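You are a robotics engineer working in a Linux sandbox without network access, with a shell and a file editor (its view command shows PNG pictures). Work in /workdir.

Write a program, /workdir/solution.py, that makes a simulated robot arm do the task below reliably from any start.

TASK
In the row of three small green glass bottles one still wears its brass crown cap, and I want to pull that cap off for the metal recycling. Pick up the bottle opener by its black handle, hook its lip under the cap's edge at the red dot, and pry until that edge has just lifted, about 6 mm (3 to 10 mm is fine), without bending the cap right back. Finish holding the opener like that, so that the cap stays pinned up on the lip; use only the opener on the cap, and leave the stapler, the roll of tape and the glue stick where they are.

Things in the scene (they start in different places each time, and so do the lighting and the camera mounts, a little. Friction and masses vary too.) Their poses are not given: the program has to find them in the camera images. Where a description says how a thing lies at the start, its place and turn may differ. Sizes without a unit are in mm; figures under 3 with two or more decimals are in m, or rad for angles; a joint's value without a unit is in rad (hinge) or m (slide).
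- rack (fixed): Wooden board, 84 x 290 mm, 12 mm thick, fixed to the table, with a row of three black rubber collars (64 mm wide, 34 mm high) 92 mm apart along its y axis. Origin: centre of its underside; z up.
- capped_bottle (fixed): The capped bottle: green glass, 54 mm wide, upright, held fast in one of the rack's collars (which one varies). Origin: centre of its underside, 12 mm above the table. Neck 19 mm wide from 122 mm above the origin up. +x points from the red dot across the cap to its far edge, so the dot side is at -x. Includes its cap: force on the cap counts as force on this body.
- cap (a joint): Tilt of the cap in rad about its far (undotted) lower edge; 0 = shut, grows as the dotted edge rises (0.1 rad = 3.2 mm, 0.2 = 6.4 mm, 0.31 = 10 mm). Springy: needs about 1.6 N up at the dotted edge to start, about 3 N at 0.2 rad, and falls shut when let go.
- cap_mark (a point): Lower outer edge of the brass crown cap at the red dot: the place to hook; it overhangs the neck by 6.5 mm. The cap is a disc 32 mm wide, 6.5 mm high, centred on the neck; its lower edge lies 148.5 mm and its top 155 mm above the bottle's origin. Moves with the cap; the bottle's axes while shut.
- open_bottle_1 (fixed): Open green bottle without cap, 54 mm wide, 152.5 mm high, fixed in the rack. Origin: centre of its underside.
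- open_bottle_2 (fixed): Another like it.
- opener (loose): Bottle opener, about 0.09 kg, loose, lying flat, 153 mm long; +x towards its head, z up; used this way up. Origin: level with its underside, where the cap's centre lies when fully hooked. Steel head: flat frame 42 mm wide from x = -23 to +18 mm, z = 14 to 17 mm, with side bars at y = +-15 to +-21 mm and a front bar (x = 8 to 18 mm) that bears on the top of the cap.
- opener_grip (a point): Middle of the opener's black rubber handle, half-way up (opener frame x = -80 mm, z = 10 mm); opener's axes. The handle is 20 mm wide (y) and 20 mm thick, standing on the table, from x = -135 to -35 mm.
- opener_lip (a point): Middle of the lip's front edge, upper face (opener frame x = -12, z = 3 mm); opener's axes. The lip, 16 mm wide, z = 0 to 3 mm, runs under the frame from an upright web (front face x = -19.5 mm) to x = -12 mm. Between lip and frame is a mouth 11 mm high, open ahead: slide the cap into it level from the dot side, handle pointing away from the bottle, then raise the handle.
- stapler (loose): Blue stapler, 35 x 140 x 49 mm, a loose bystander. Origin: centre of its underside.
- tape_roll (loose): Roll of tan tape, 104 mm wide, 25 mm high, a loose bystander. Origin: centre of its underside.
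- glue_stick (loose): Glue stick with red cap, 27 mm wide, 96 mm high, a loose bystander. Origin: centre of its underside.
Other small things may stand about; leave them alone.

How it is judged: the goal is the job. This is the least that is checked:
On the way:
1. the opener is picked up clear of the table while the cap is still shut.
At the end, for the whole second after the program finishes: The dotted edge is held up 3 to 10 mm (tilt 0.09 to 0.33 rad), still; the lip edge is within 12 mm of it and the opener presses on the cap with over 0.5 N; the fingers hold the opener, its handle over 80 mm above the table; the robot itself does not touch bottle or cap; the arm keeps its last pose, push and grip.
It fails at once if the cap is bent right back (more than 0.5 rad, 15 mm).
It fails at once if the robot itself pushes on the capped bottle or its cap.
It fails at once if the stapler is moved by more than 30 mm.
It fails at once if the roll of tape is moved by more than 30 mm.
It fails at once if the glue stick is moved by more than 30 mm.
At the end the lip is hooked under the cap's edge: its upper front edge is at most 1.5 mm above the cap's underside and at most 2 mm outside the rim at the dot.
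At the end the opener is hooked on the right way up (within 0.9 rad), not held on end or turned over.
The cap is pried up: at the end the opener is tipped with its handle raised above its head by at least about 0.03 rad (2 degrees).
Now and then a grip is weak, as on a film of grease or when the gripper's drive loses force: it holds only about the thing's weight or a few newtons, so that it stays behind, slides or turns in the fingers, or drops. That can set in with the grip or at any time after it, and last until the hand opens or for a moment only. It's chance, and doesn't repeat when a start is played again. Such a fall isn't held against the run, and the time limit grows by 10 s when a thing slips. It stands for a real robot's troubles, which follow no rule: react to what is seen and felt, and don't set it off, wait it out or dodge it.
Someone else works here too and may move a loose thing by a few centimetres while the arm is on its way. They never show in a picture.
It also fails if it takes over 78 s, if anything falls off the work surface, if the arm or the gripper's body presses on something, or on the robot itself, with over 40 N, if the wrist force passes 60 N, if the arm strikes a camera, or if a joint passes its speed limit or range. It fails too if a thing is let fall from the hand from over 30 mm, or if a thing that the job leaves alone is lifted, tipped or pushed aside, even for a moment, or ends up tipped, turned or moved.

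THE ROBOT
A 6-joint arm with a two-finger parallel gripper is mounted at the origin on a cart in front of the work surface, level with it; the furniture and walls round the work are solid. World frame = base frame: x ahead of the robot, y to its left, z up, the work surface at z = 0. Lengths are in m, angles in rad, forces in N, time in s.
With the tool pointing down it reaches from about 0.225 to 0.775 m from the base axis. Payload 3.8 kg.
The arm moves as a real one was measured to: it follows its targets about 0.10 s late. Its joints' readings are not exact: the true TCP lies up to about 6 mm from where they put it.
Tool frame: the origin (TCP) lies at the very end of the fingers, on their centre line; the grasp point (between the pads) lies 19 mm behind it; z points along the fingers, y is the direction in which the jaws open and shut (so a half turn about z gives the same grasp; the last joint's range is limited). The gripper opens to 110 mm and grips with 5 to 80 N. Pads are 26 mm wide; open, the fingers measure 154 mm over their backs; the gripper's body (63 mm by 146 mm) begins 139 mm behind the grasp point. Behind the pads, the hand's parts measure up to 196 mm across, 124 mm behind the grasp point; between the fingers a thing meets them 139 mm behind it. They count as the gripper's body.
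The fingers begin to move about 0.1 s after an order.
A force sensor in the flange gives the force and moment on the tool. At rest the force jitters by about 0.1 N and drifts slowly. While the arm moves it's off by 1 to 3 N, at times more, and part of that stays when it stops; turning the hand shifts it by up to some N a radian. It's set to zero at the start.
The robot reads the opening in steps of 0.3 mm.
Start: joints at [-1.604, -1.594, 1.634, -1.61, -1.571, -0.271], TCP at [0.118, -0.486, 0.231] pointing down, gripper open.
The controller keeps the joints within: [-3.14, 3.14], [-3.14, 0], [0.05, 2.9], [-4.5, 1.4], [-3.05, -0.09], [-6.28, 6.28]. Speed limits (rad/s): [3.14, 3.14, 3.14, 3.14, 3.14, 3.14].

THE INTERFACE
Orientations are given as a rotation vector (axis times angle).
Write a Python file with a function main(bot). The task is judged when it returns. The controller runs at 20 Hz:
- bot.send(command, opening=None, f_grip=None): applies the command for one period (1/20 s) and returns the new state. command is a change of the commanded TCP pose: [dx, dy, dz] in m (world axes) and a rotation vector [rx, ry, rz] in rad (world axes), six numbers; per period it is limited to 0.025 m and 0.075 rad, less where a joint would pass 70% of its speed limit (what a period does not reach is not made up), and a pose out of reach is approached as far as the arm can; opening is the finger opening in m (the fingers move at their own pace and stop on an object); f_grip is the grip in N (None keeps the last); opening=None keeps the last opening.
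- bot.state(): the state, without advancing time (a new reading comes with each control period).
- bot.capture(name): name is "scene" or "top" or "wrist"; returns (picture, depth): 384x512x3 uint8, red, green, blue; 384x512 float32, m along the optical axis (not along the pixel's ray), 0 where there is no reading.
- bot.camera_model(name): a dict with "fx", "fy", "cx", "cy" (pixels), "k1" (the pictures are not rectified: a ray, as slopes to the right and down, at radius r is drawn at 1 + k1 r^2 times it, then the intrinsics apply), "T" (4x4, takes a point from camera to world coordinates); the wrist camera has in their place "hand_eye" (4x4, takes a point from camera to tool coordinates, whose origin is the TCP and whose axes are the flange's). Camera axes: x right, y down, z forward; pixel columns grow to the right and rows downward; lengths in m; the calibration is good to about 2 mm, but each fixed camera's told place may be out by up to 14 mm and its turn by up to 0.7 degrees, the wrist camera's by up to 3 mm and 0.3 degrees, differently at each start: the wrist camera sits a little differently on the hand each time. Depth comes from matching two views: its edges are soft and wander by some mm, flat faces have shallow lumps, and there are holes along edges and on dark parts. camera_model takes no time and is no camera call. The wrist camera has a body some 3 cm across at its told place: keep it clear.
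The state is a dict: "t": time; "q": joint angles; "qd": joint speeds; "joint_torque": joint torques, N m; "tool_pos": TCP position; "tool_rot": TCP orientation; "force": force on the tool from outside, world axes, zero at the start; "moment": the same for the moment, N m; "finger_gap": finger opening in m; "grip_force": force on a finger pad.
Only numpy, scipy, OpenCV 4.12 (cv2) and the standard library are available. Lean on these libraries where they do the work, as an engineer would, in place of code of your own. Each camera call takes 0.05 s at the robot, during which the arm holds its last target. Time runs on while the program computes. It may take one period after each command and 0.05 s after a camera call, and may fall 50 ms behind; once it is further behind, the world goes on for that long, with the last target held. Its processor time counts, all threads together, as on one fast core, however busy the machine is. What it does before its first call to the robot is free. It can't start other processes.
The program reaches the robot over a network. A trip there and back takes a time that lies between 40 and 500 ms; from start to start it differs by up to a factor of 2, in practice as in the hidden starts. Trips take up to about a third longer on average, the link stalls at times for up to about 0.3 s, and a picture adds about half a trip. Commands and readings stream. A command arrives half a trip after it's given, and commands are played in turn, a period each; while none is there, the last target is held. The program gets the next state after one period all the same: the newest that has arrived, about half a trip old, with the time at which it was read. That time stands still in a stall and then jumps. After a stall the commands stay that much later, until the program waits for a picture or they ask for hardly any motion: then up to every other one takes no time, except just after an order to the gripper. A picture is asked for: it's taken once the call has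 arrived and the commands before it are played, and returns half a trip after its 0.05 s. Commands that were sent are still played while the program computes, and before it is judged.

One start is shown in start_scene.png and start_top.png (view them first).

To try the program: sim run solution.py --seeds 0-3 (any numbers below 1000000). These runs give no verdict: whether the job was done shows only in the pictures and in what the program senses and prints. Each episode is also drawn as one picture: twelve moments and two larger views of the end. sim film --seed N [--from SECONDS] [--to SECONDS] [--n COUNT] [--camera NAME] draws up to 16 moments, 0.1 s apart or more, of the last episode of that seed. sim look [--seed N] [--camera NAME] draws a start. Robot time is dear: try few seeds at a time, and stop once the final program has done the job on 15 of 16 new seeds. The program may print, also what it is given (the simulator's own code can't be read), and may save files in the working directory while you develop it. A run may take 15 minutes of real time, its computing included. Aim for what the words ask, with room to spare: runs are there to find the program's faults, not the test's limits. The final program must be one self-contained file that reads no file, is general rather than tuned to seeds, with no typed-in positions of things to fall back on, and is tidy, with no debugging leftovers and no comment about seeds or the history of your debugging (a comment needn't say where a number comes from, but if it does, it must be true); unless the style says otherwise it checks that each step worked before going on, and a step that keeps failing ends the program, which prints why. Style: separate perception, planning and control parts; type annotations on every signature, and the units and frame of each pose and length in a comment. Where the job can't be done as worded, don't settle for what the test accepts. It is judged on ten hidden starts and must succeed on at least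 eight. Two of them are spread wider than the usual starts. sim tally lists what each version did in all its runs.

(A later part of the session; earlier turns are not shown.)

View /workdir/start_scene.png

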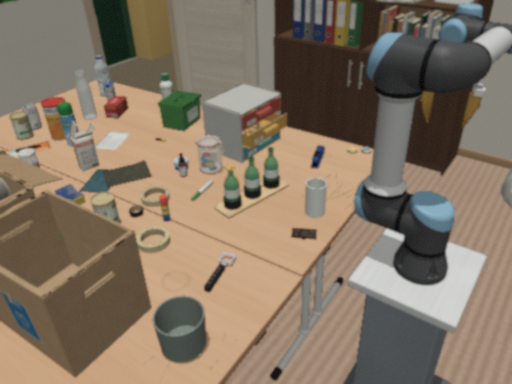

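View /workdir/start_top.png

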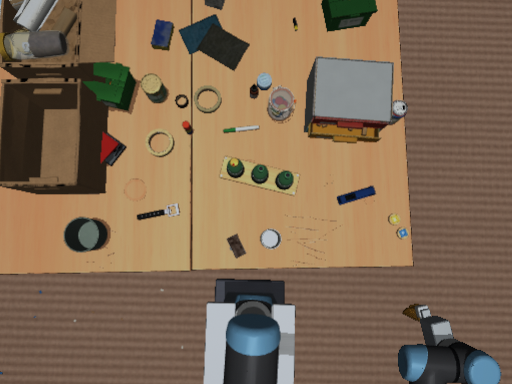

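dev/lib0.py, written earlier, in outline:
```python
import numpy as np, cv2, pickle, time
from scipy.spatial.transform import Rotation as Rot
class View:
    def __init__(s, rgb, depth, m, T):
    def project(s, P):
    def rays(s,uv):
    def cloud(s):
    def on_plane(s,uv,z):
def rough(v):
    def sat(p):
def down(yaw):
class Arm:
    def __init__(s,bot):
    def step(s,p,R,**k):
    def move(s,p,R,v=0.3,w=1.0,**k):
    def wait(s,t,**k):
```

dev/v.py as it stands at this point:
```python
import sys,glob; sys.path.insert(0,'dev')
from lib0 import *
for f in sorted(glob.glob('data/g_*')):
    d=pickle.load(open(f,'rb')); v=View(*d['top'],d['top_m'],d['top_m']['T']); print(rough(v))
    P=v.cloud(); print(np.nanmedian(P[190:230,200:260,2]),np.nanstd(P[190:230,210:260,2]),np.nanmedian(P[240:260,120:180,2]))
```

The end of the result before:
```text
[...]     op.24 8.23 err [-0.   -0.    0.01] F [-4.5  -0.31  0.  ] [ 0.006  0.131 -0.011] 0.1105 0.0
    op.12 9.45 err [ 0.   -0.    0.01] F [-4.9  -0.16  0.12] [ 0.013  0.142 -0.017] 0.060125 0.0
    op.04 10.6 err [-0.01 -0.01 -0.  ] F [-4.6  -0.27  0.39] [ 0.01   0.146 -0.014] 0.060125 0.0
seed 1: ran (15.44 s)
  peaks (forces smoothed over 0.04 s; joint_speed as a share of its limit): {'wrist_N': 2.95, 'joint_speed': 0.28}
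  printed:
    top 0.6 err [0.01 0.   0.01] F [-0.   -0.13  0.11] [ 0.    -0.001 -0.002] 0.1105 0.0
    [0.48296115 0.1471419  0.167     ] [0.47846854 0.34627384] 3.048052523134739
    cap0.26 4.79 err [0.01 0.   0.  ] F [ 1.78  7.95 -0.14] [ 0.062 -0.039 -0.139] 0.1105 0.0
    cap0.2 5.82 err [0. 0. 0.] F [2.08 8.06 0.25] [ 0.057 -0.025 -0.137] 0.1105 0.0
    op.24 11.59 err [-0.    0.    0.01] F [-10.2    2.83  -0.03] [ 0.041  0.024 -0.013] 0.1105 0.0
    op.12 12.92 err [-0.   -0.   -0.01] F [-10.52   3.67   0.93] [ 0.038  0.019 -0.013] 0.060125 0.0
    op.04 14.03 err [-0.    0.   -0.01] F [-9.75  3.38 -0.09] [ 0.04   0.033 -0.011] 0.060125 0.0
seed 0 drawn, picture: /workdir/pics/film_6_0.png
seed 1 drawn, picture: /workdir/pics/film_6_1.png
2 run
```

```bash
cd /workdir; cat > dev/v.py <<'E'
import sys,glob; sys.path.insert(0,'dev')
from lib0 import *
rows=[]
for f in sorted(glob.glob('data/e1_*')):
    sh,log=pickle.load(open(f,'rb')); r=[];r2=[]
    for s in sh[2:]:
        v=View(s['rgb'],s['depth'],s['m'],s['T']); P=v.cloud()
        r.append(s['rgb'][...,::-1]); z=P[...,2]
        lo,hi=(0.14,0.18) if 'cap' in s['tag'] else (-0.01,0.03)
        c=cv2.applyColorMap(np.clip(np.nan_to_num((z-lo)/(hi-lo))*255,0,255).astype('u1'),cv2.COLORMAP_TURBO); c[np.isnan(z)]=0
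        r2.append(c)
    rows+=[np.hstack(r),np.hstack(r2)]
cv2.imwrite('v.png',np.vstack(rows))
E
python3 dev/v.py
```

View /workdir/v.png

View /workdir/pics/film_6_0.png

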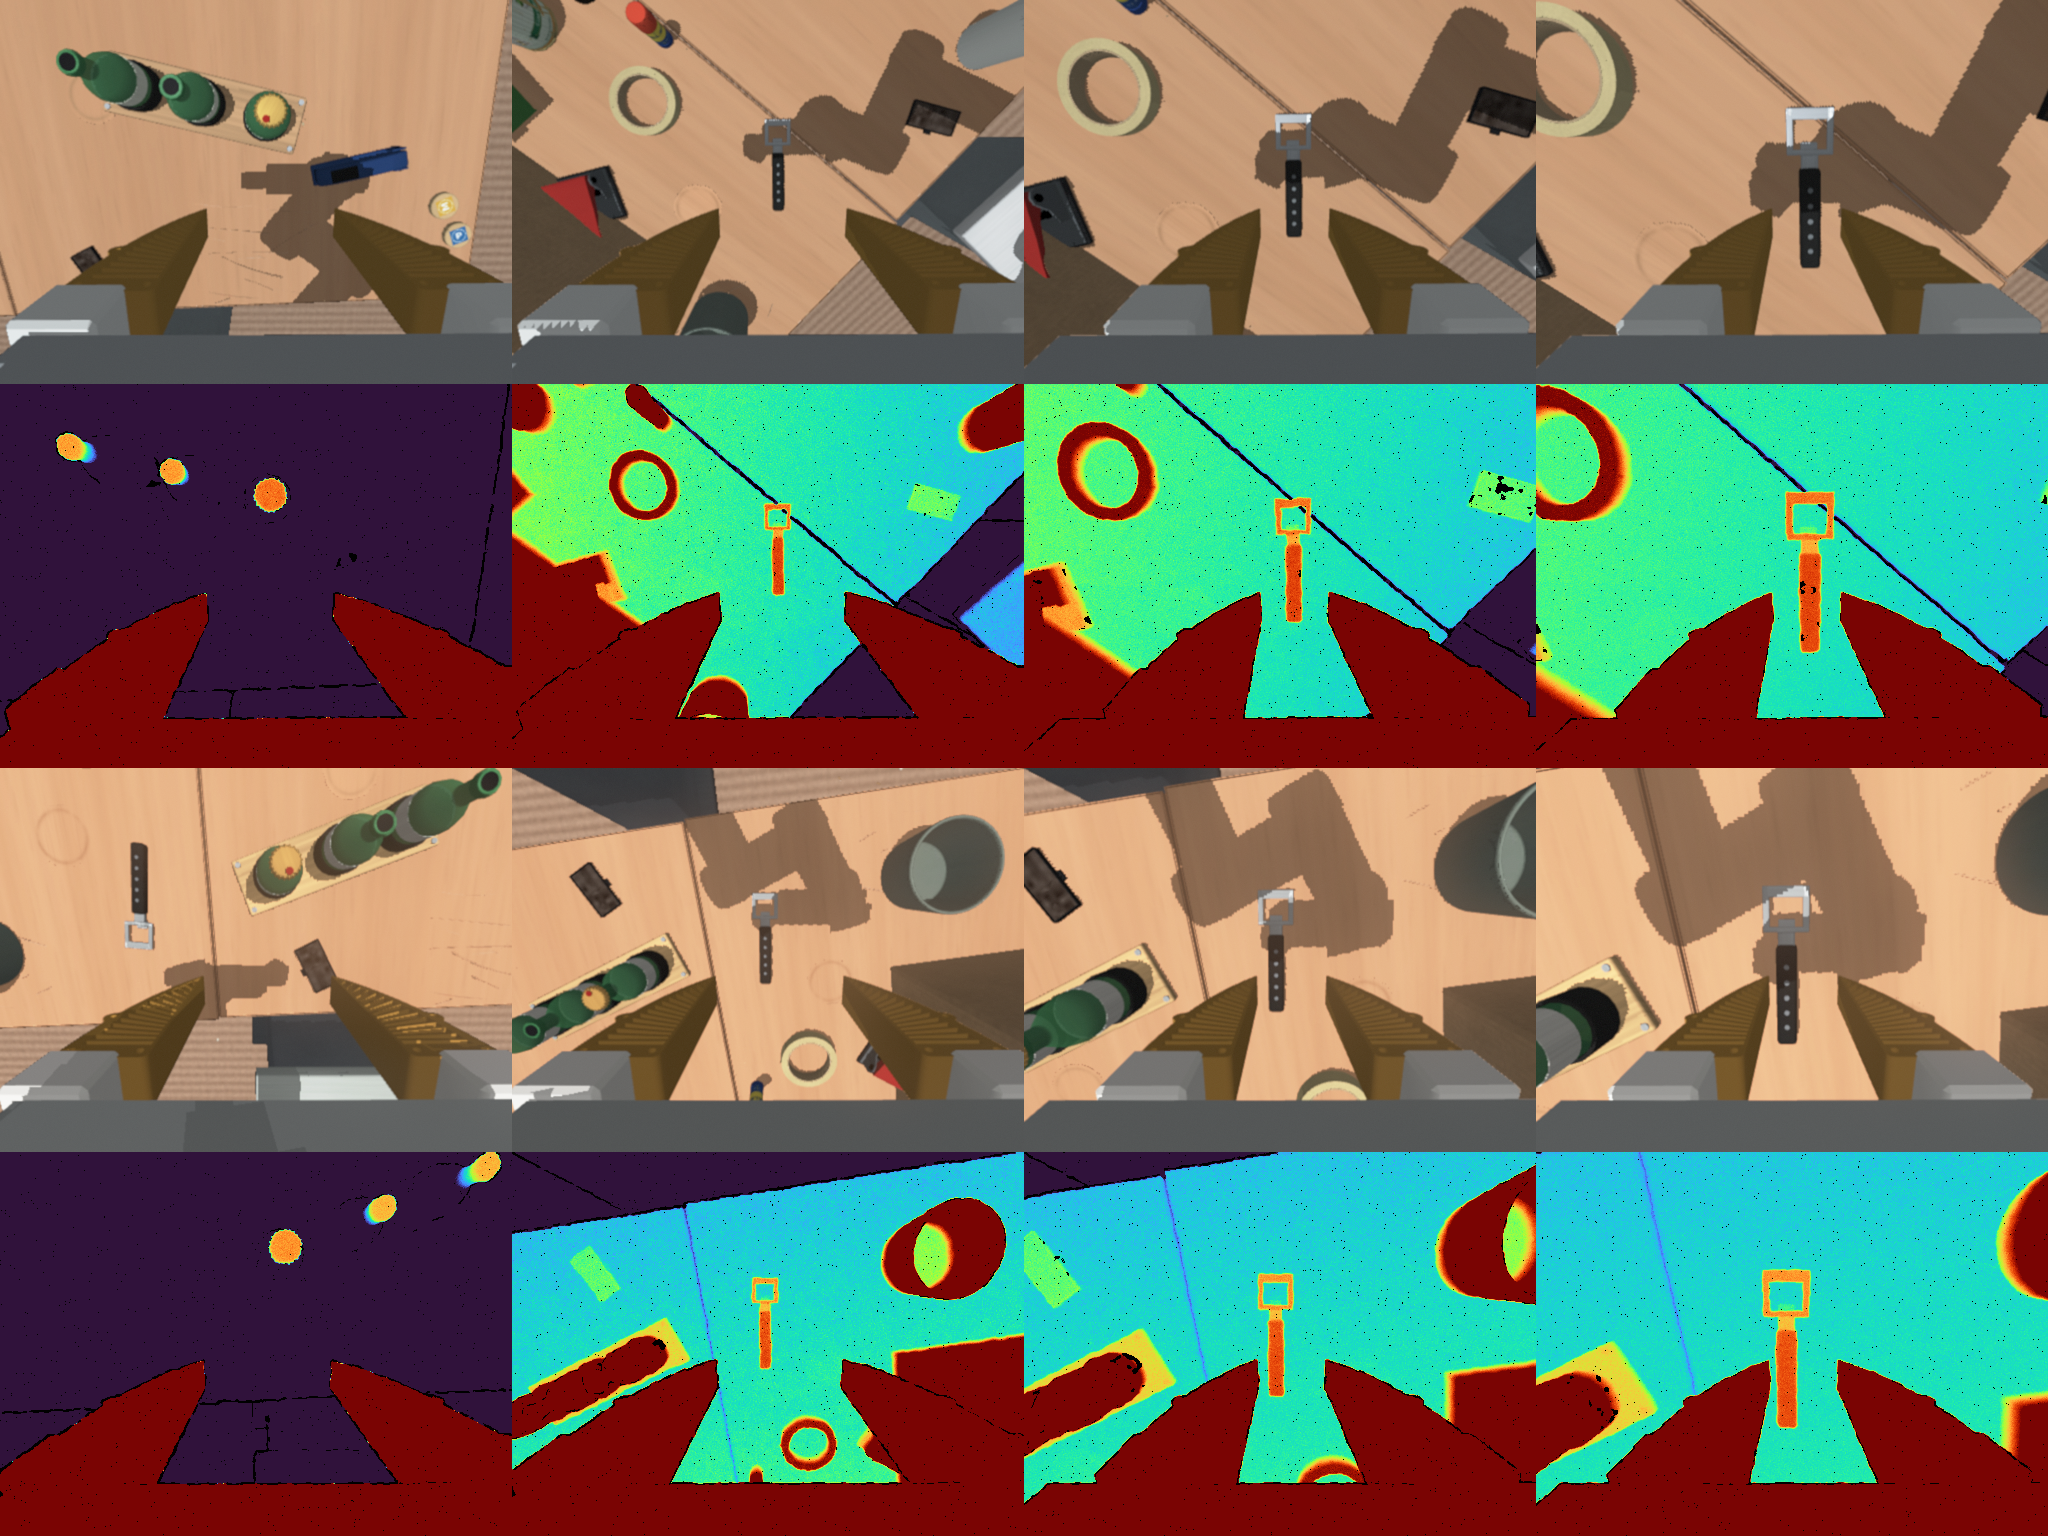

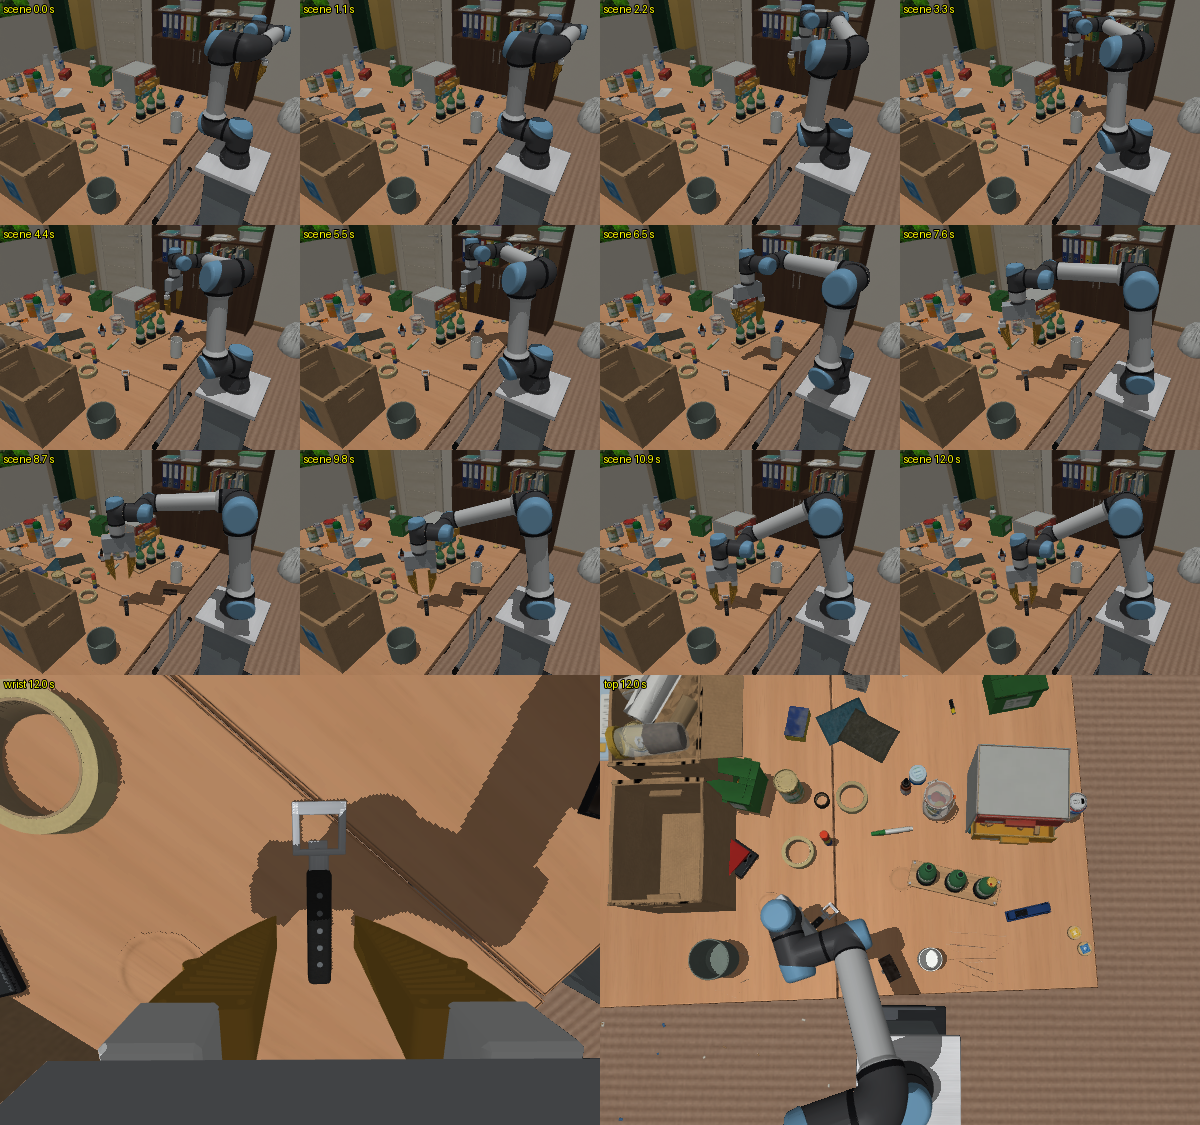

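```bash
cd /workdir; cat > dev/v.py <<'E'
import sys,glob; sys.path.insert(0,'dev')
from lib0 import *
np.set_printoptions(precision=4,suppress=True,linewidth=200)
rows=[]
for f in sorted(glob.glob('data/e1_*')):
    sh,log=pickle.load(open(f,'rb')); r=[]
    for s in sh[1:]:
        v=View(s['rgb'],s['depth'],s['m'],s['T']); P=v.cloud(); z=P[...,2]
        m=(abs(z)<0.012); m[:,:130]=0; m[:,400:]=0; m[220:]=0; Q=P[m]; Q[:,:2]-=s['H'][:2,3]
        for i in range(4):
            A=np.c_[Q[:,:2],np.ones(len(Q))]; c=np.linalg.lstsq(A,Q[:,2],rcond=None)[0]; e=Q[:,2]-A@c; Q=Q[abs(e)<2.5*e.std()]
        h=z-((P[...,:2]-s['H'][:2,3])@c[:2]+c[2])
        if 'cap' in s['tag']: mm=(h>0.16)&(h<0.175); mm[:,:240]=0; mm[:,310:]=0; mm[170:]=0
        else: mm=(h>0.012)&(h<0.025); mm[:,:240]=0; mm[:,310:]=0; mm[:100]=0; mm[160:]=0
        mm=cv2.erode(mm.astype('u1'),np.ones((3,3)))>0
        print(s['tag'],c,e.std(), np.median(h[mm]), h[mm].std(), np.median(P[mm],0))
        if s['tag'] in('cap0.2','op.04'):
            sl=(slice(70,190),slice(215,325)) if 'cap' in s['tag'] else (slice(95,215),slice(215,325))
            lo,hi=(0.155,0.172) if 'cap' in s['tag'] else (-0.002,0.023)
            cc=cv2.applyColorMap(np.clip(np.nan_to_num((h-lo)/(hi-lo))*255,0,255).astype('u1'),cv2.COLORMAP_TURBO); cc[np.isnan(z)]=0
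            r+=[cv2.resize(x[sl],None,fx=4.5,fy=4.5,interpolation=cv2.INTER_NEAREST) for x in (s['rgb'][...,::-1],cc)]
    rows+=[np.hstack(r)]
cv2.imwrite('v.png',np.vstack(rows))
E
python3 dev/v.py
```

View /workdir/v.png

```text
cap0.26 [ 0.0023 -0.0021  0.0039] 0.0008680879477785362 0.16681524766623534 0.0007304935395369328 [ 0.6022 -0.2336  0.1709]
cap0.2 [ 0.0024 -0.0021  0.0038] 0.0008019671768846705 0.166787173117086 0.0007632585633535716 [ 0.6025 -0.2336  0.1708]
op.24 [0.0085 0.0053 0.0041] 0.0008471578722212969 0.01692166181381106 0.0019151110514604762 [0.5187 0.2651 0.0211]
op.12 [0.0085 0.0054 0.0039] 0.0007447128638003575 0.016757877866574275 0.0012148483546421532 [0.5345 0.2503 0.0207]
op.04 [0.0085 0.0053 0.0037] 0.000687390130042673 0.016924027824191848 0.0009349512012710507 [0.5348 0.2474 0.0207]
cap0.26 [ 0.0047 -0.0009  0.0013] 0.0008913457599080063 0.16715122475469668 0.0007572365816889977 [0.4911 0.1318 0.169 ]
cap0.2 [ 0.0047 -0.0007  0.0014] 0.0008265167725039537 0.1670794886979055 0.0007975706433009267 [0.4914 0.132  0.169 ]
op.24 [0.0098 0.001  0.0027] 0.0008529316409607381 0.016580389139793025 0.0014657454783118464 [0.4137 0.3353 0.0186]
op.12 [0.0096 0.001  0.0028] 0.0007414479315253396 0.01693046983475658 0.0007857458077139538 [0.3985 0.3435 0.019 ]
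op.04 [0.0094 0.001  0.0028] 0.0006793494324607978 0.01700312452458793 0.0006551992207344966 [0.397  0.3487 0.0191]
```

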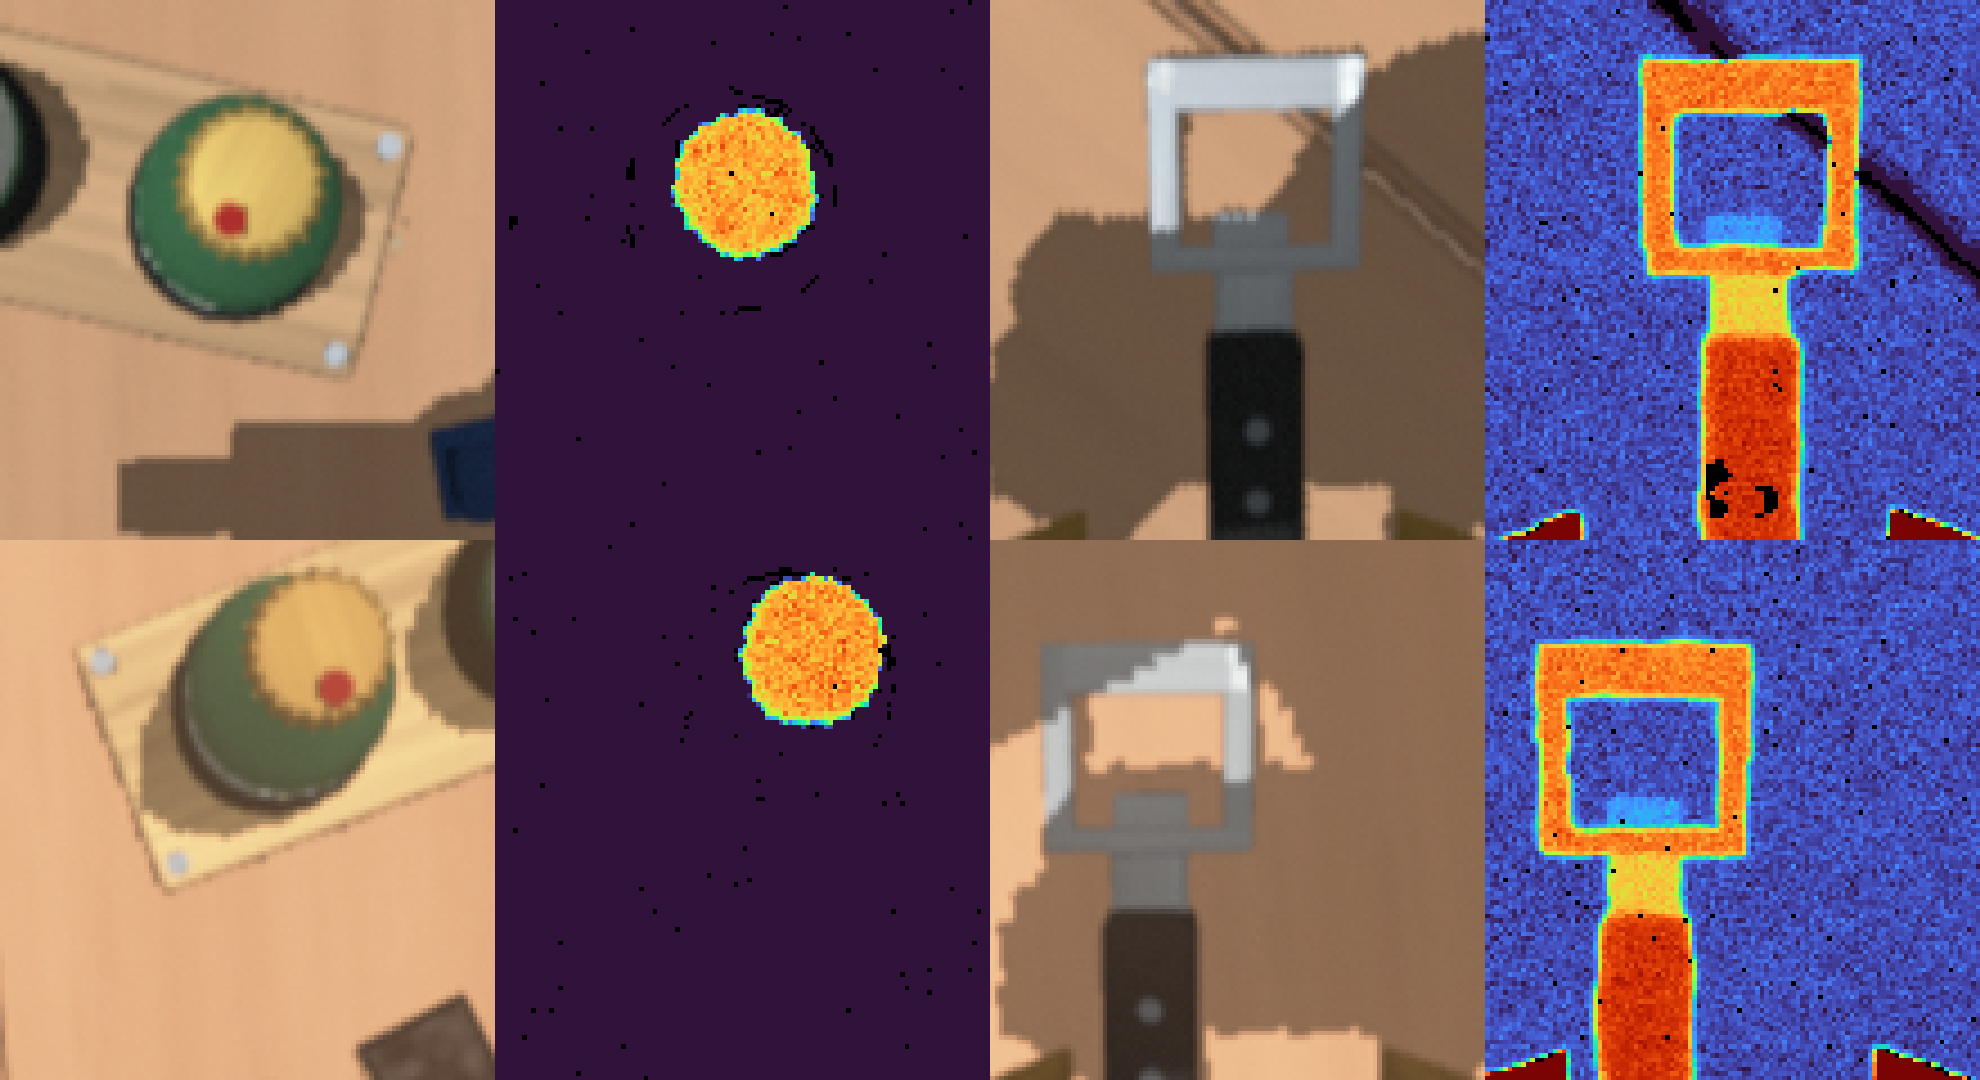

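```bash
cd /workdir; for s in $(seq 10 33); do sim look --seed $s --camera top; done > looks.txt; cat > dev/v.py <<'E'
import cv2,numpy as np
fs=[l.split()[1] for l in open('looks.txt')]
ims=[cv2.resize(cv2.imread(f)[80:290,70:410],None,fx=1.45,fy=1.45,interpolation=cv2.INTER_CUBIC) for f in fs]
cv2.imwrite('v.png',np.vstack([np.hstack(ims[i:i+4]) for i in range(0,24,4)]))
E
python3 dev/v.py
cat > dev/v2.py <<'E'
import sys,glob; sys.path.insert(0,'dev')
from lib0 import *
np.set_printoptions(precision=1,suppress=True,linewidth=220)
for f in sorted(glob.glob('data/e1_*')):
    sh,log=pickle.load(open(f,'rb')); s=sh[-1]
    v=View(s['rgb'],s['depth'],s['m'],s['T']); P=v.cloud(); Q=(P-s['H'][:3,3])@s['H'][:3,:3]
    u=273 if '-' in f else 250
    t=np.nanmedian(Q[130:200,u+30:u+40,2])
    print(np.c_[np.nanmedian(Q[100:190,u-3:u+4,0],1)*-1e3,(t-np.nanmedian(Q[100:190,u-3:u+4,2],1))*1e3].T)
    s=sh[2]; v=View(s['rgb'],s['depth'],s['m'],s['T']); P=v.cloud(); im=s['rgb'].astype(float)
    m=(P[...,2]>0.165); m[200:]=0; m[:,:240]=0; m[:,320:]=0
    red=m&(im[...,0]>1.9*im[...,1]); c=np.nanmean(P[m],0); d=np.nanmean(P[red],0); print((d-c)*1e3,np.linalg.norm(d-c)*1e3,red.sum(),m.sum(),np.median(im[red],0),np.median(im[m],0))
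    # finger tips
    s=sh[0+1]; v=View(s['rgb'],s['depth'],s['m'],s['T']); P=v.cloud(); Q=(P-s['H'][:3,3])@s['H'][:3,:3]
    for sg in(-1,1):
        F=Q[(Q[...,2]<0.01)&(Q[...,2]>-0.15)&(Q[...,1]*sg>0.03)]
        for z0 in(-0.005,-0.015,-0.03,-0.06,-0.1,-0.125,-0.14):
            G=F[abs(F[:,2]-z0)<0.003]
            if len(G): print(sg,z0,np.percentile(G[:,0],[2,98])*1e3,np.percentile(G[:,1]*sg,[10,98])*1e3)
E
python3 dev/v2.py
```

View /workdir/v.png

```text
[[103.9 103.1 102.2 101.4 100.5  99.7  98.8  97.4  95.6  94.6  93.8  93.   92.1  91.2  90.5  89.6  88.8  88.   87.1  86.4  86.1  85.3  84.4  83.5  82.6  81.7  80.8  79.9  79.   78.1  77.1  76.2  75.3  74.4  73.5  72.6
   71.6  70.7  69.8  68.8  67.9  67.   66.1  65.2  64.3  63.4  62.4  61.5  60.7  60.1  59.5  58.7  57.9  56.9  56.1  55.1  54.   53.1  52.2  51.3  50.4  49.4  48.5  47.6  46.7  45.8  44.9  44.   43.2  42.4  41.8  41.
   40.2  39.3  38.4  37.5  36.5  35.7  34.6  33.8  32.9  32.   31.1  30.2  29.2  28.3  27.2  26.5  25.6  24.6]
 [  0.7   0.3   0.3  -0.1   0.2  -0.9  -0.1   4.9  15.3  17.4  17.4  17.4  17.9  18.2  17.7  17.7  17.3  17.4  17.1  14.7   3.7   1.3   0.1   0.8   0.7   0.5   0.4   0.8   0.6   0.9   0.3   1.1   1.    0.7   0.6   0.7
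   -0.3   0.7   0.8   0.3   0.8   1.2   1.2   3.2   3.8   3.4   3.6   3.6   4.9  11.   16.8  16.9  18.2  17.5  17.7  16.3  14.9  14.   14.4  14.8  14.7  14.   14.3  14.   14.5  14.4  14.5  14.5  15.7  16.7  18.6  19.6
   20.2  20.1  20.4  20.7  20.   20.6  19.6  20.4  20.3  20.5  20.3  20.5  20.4  20.3  19.7  20.5  21.   20.3]]
[-7.   4.1  1. ] 8.159534386271444 33 784 [174.  52.  46.] [215. 181. 103.]
-1 -0.005 [-10.2  33. ] [56.4 88.1]
-1 -0.015 [-10.8  16.1] [ 56.2 135.5]
-1 -0.03 [-11.6  14.2] [56.1 81.7]
-1 -0.06 [-11.8  13.1] [56.4 98.4]
-1 -0.1 [-12.   12.6] [56.5 93.5]
-1 -0.125 [-13.7   8.4] [59.6 90.4]
-1 -0.14 [-13.7  -4.1] [68.2 79.3]
1 -0.005 [-10.4  17.3] [53.4 84.2]
1 -0.015 [-10.8  30.8] [53.3 92.6]
1 -0.03 [-11.1  25.1] [53.2 70.6]
1 -0.06 [-11.9  13.4] [53.1 86.8]
1 -0.1 [-12.   12.1] [53.1 94.8]
1 -0.125 [-13.6   8.5] [55.5 91.9]
1 -0.14 [-13.9  -5.5] [65.1 93.1]
[[104.2 103.3 102.4 101.6 100.6  99.8  98.8  98.   97.1  96.2  95.4  94.4  93.5  92.6  91.8  90.9  89.9  88.8  87.4  86.4  85.6  84.7  83.8  83.   82.1  81.3  80.4  79.6  78.7  77.9  77.2  76.3  75.3  74.4  73.5  72.6
   71.6  70.7  69.8  68.8  67.9  67.   66.   65.1  64.1  63.2  62.3  61.3  60.3  59.4  58.5  57.6  56.7  55.8  54.9  54.   53.   52.1  51.3  51.2  50.5  49.7  48.8  47.9  46.7  45.7  44.7  43.8  42.9  42.   41.1  40.1
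   39.2  38.3  37.3  36.5  35.5  34.7  34.2  33.5  32.6  31.8  30.8  30.   29.   28.1  27.2  26.2  25.4  24.3]
 [ -0.3  -0.8  -0.4  -0.7  -0.3  -0.3   0.4  -0.1  -0.6  -0.   -0.9  -0.4   0.   -0.6  -0.8  -0.8  -0.3   3.7  13.8  16.6  16.2  16.8  16.7  16.5  16.8  16.8  16.5  17.2  16.1  13.4   2.5  -0.2  -0.9  -0.1  -0.4  -0.5
   -0.4  -0.5   0.2  -0.1  -0.4  -0.1  -0.4   0.3  -0.1  -0.5  -0.3  -0.3  -0.5   0.4  -0.3   0.5   2.5   2.4   3.1   3.6   3.4   3.1   4.8  13.8  16.6  17.1  17.1  17.1  14.9  14.2  13.8  13.7  13.8  14.3  14.3  14.1
   13.9  14.4  14.1  14.4  14.5  15.3  17.7  18.9  19.3  19.9  19.8  20.3  19.7  20.2  20.3  19.9  20.2  19.5]]
[-7.1 -3.7  0.7] 8.079464785124673 35 785 [182.  75.  59.] [223. 174. 103.]
-1 -0.005 [-10.6  37.4] [53.5 90. ]
-1 -0.015 [-11.1  15.3] [53.4 81.8]
-1 -0.03 [-12.2  35. ] [53.4 94.4]
-1 -0.06 [-12.3  15.7] [53.7 89. ]
-1 -0.1 [-12.3  12.3] [53.7 89.8]
-1 -0.125 [-14.1   7. ] [57.4 90.5]
-1 -0.14 [-14.1  -5.9] [65.5 78.8]
1 -0.005 [-11.1  41.7] [ 56.1 133.4]
1 -0.015 [-11.2  15.4] [56.1 98.6]
1 -0.03 [-11.5  17.3] [56.3 94. ]
1 -0.06 [-12.2  15.7] [ 56.1 100. ]
1 -0.1 [-12.4  11.5] [56.2 93.8]
1 -0.125 [-13.9   7.4] [59.8 95. ]
1 -0.14 [-14.1  -5.8] [68.4 97.1]
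```

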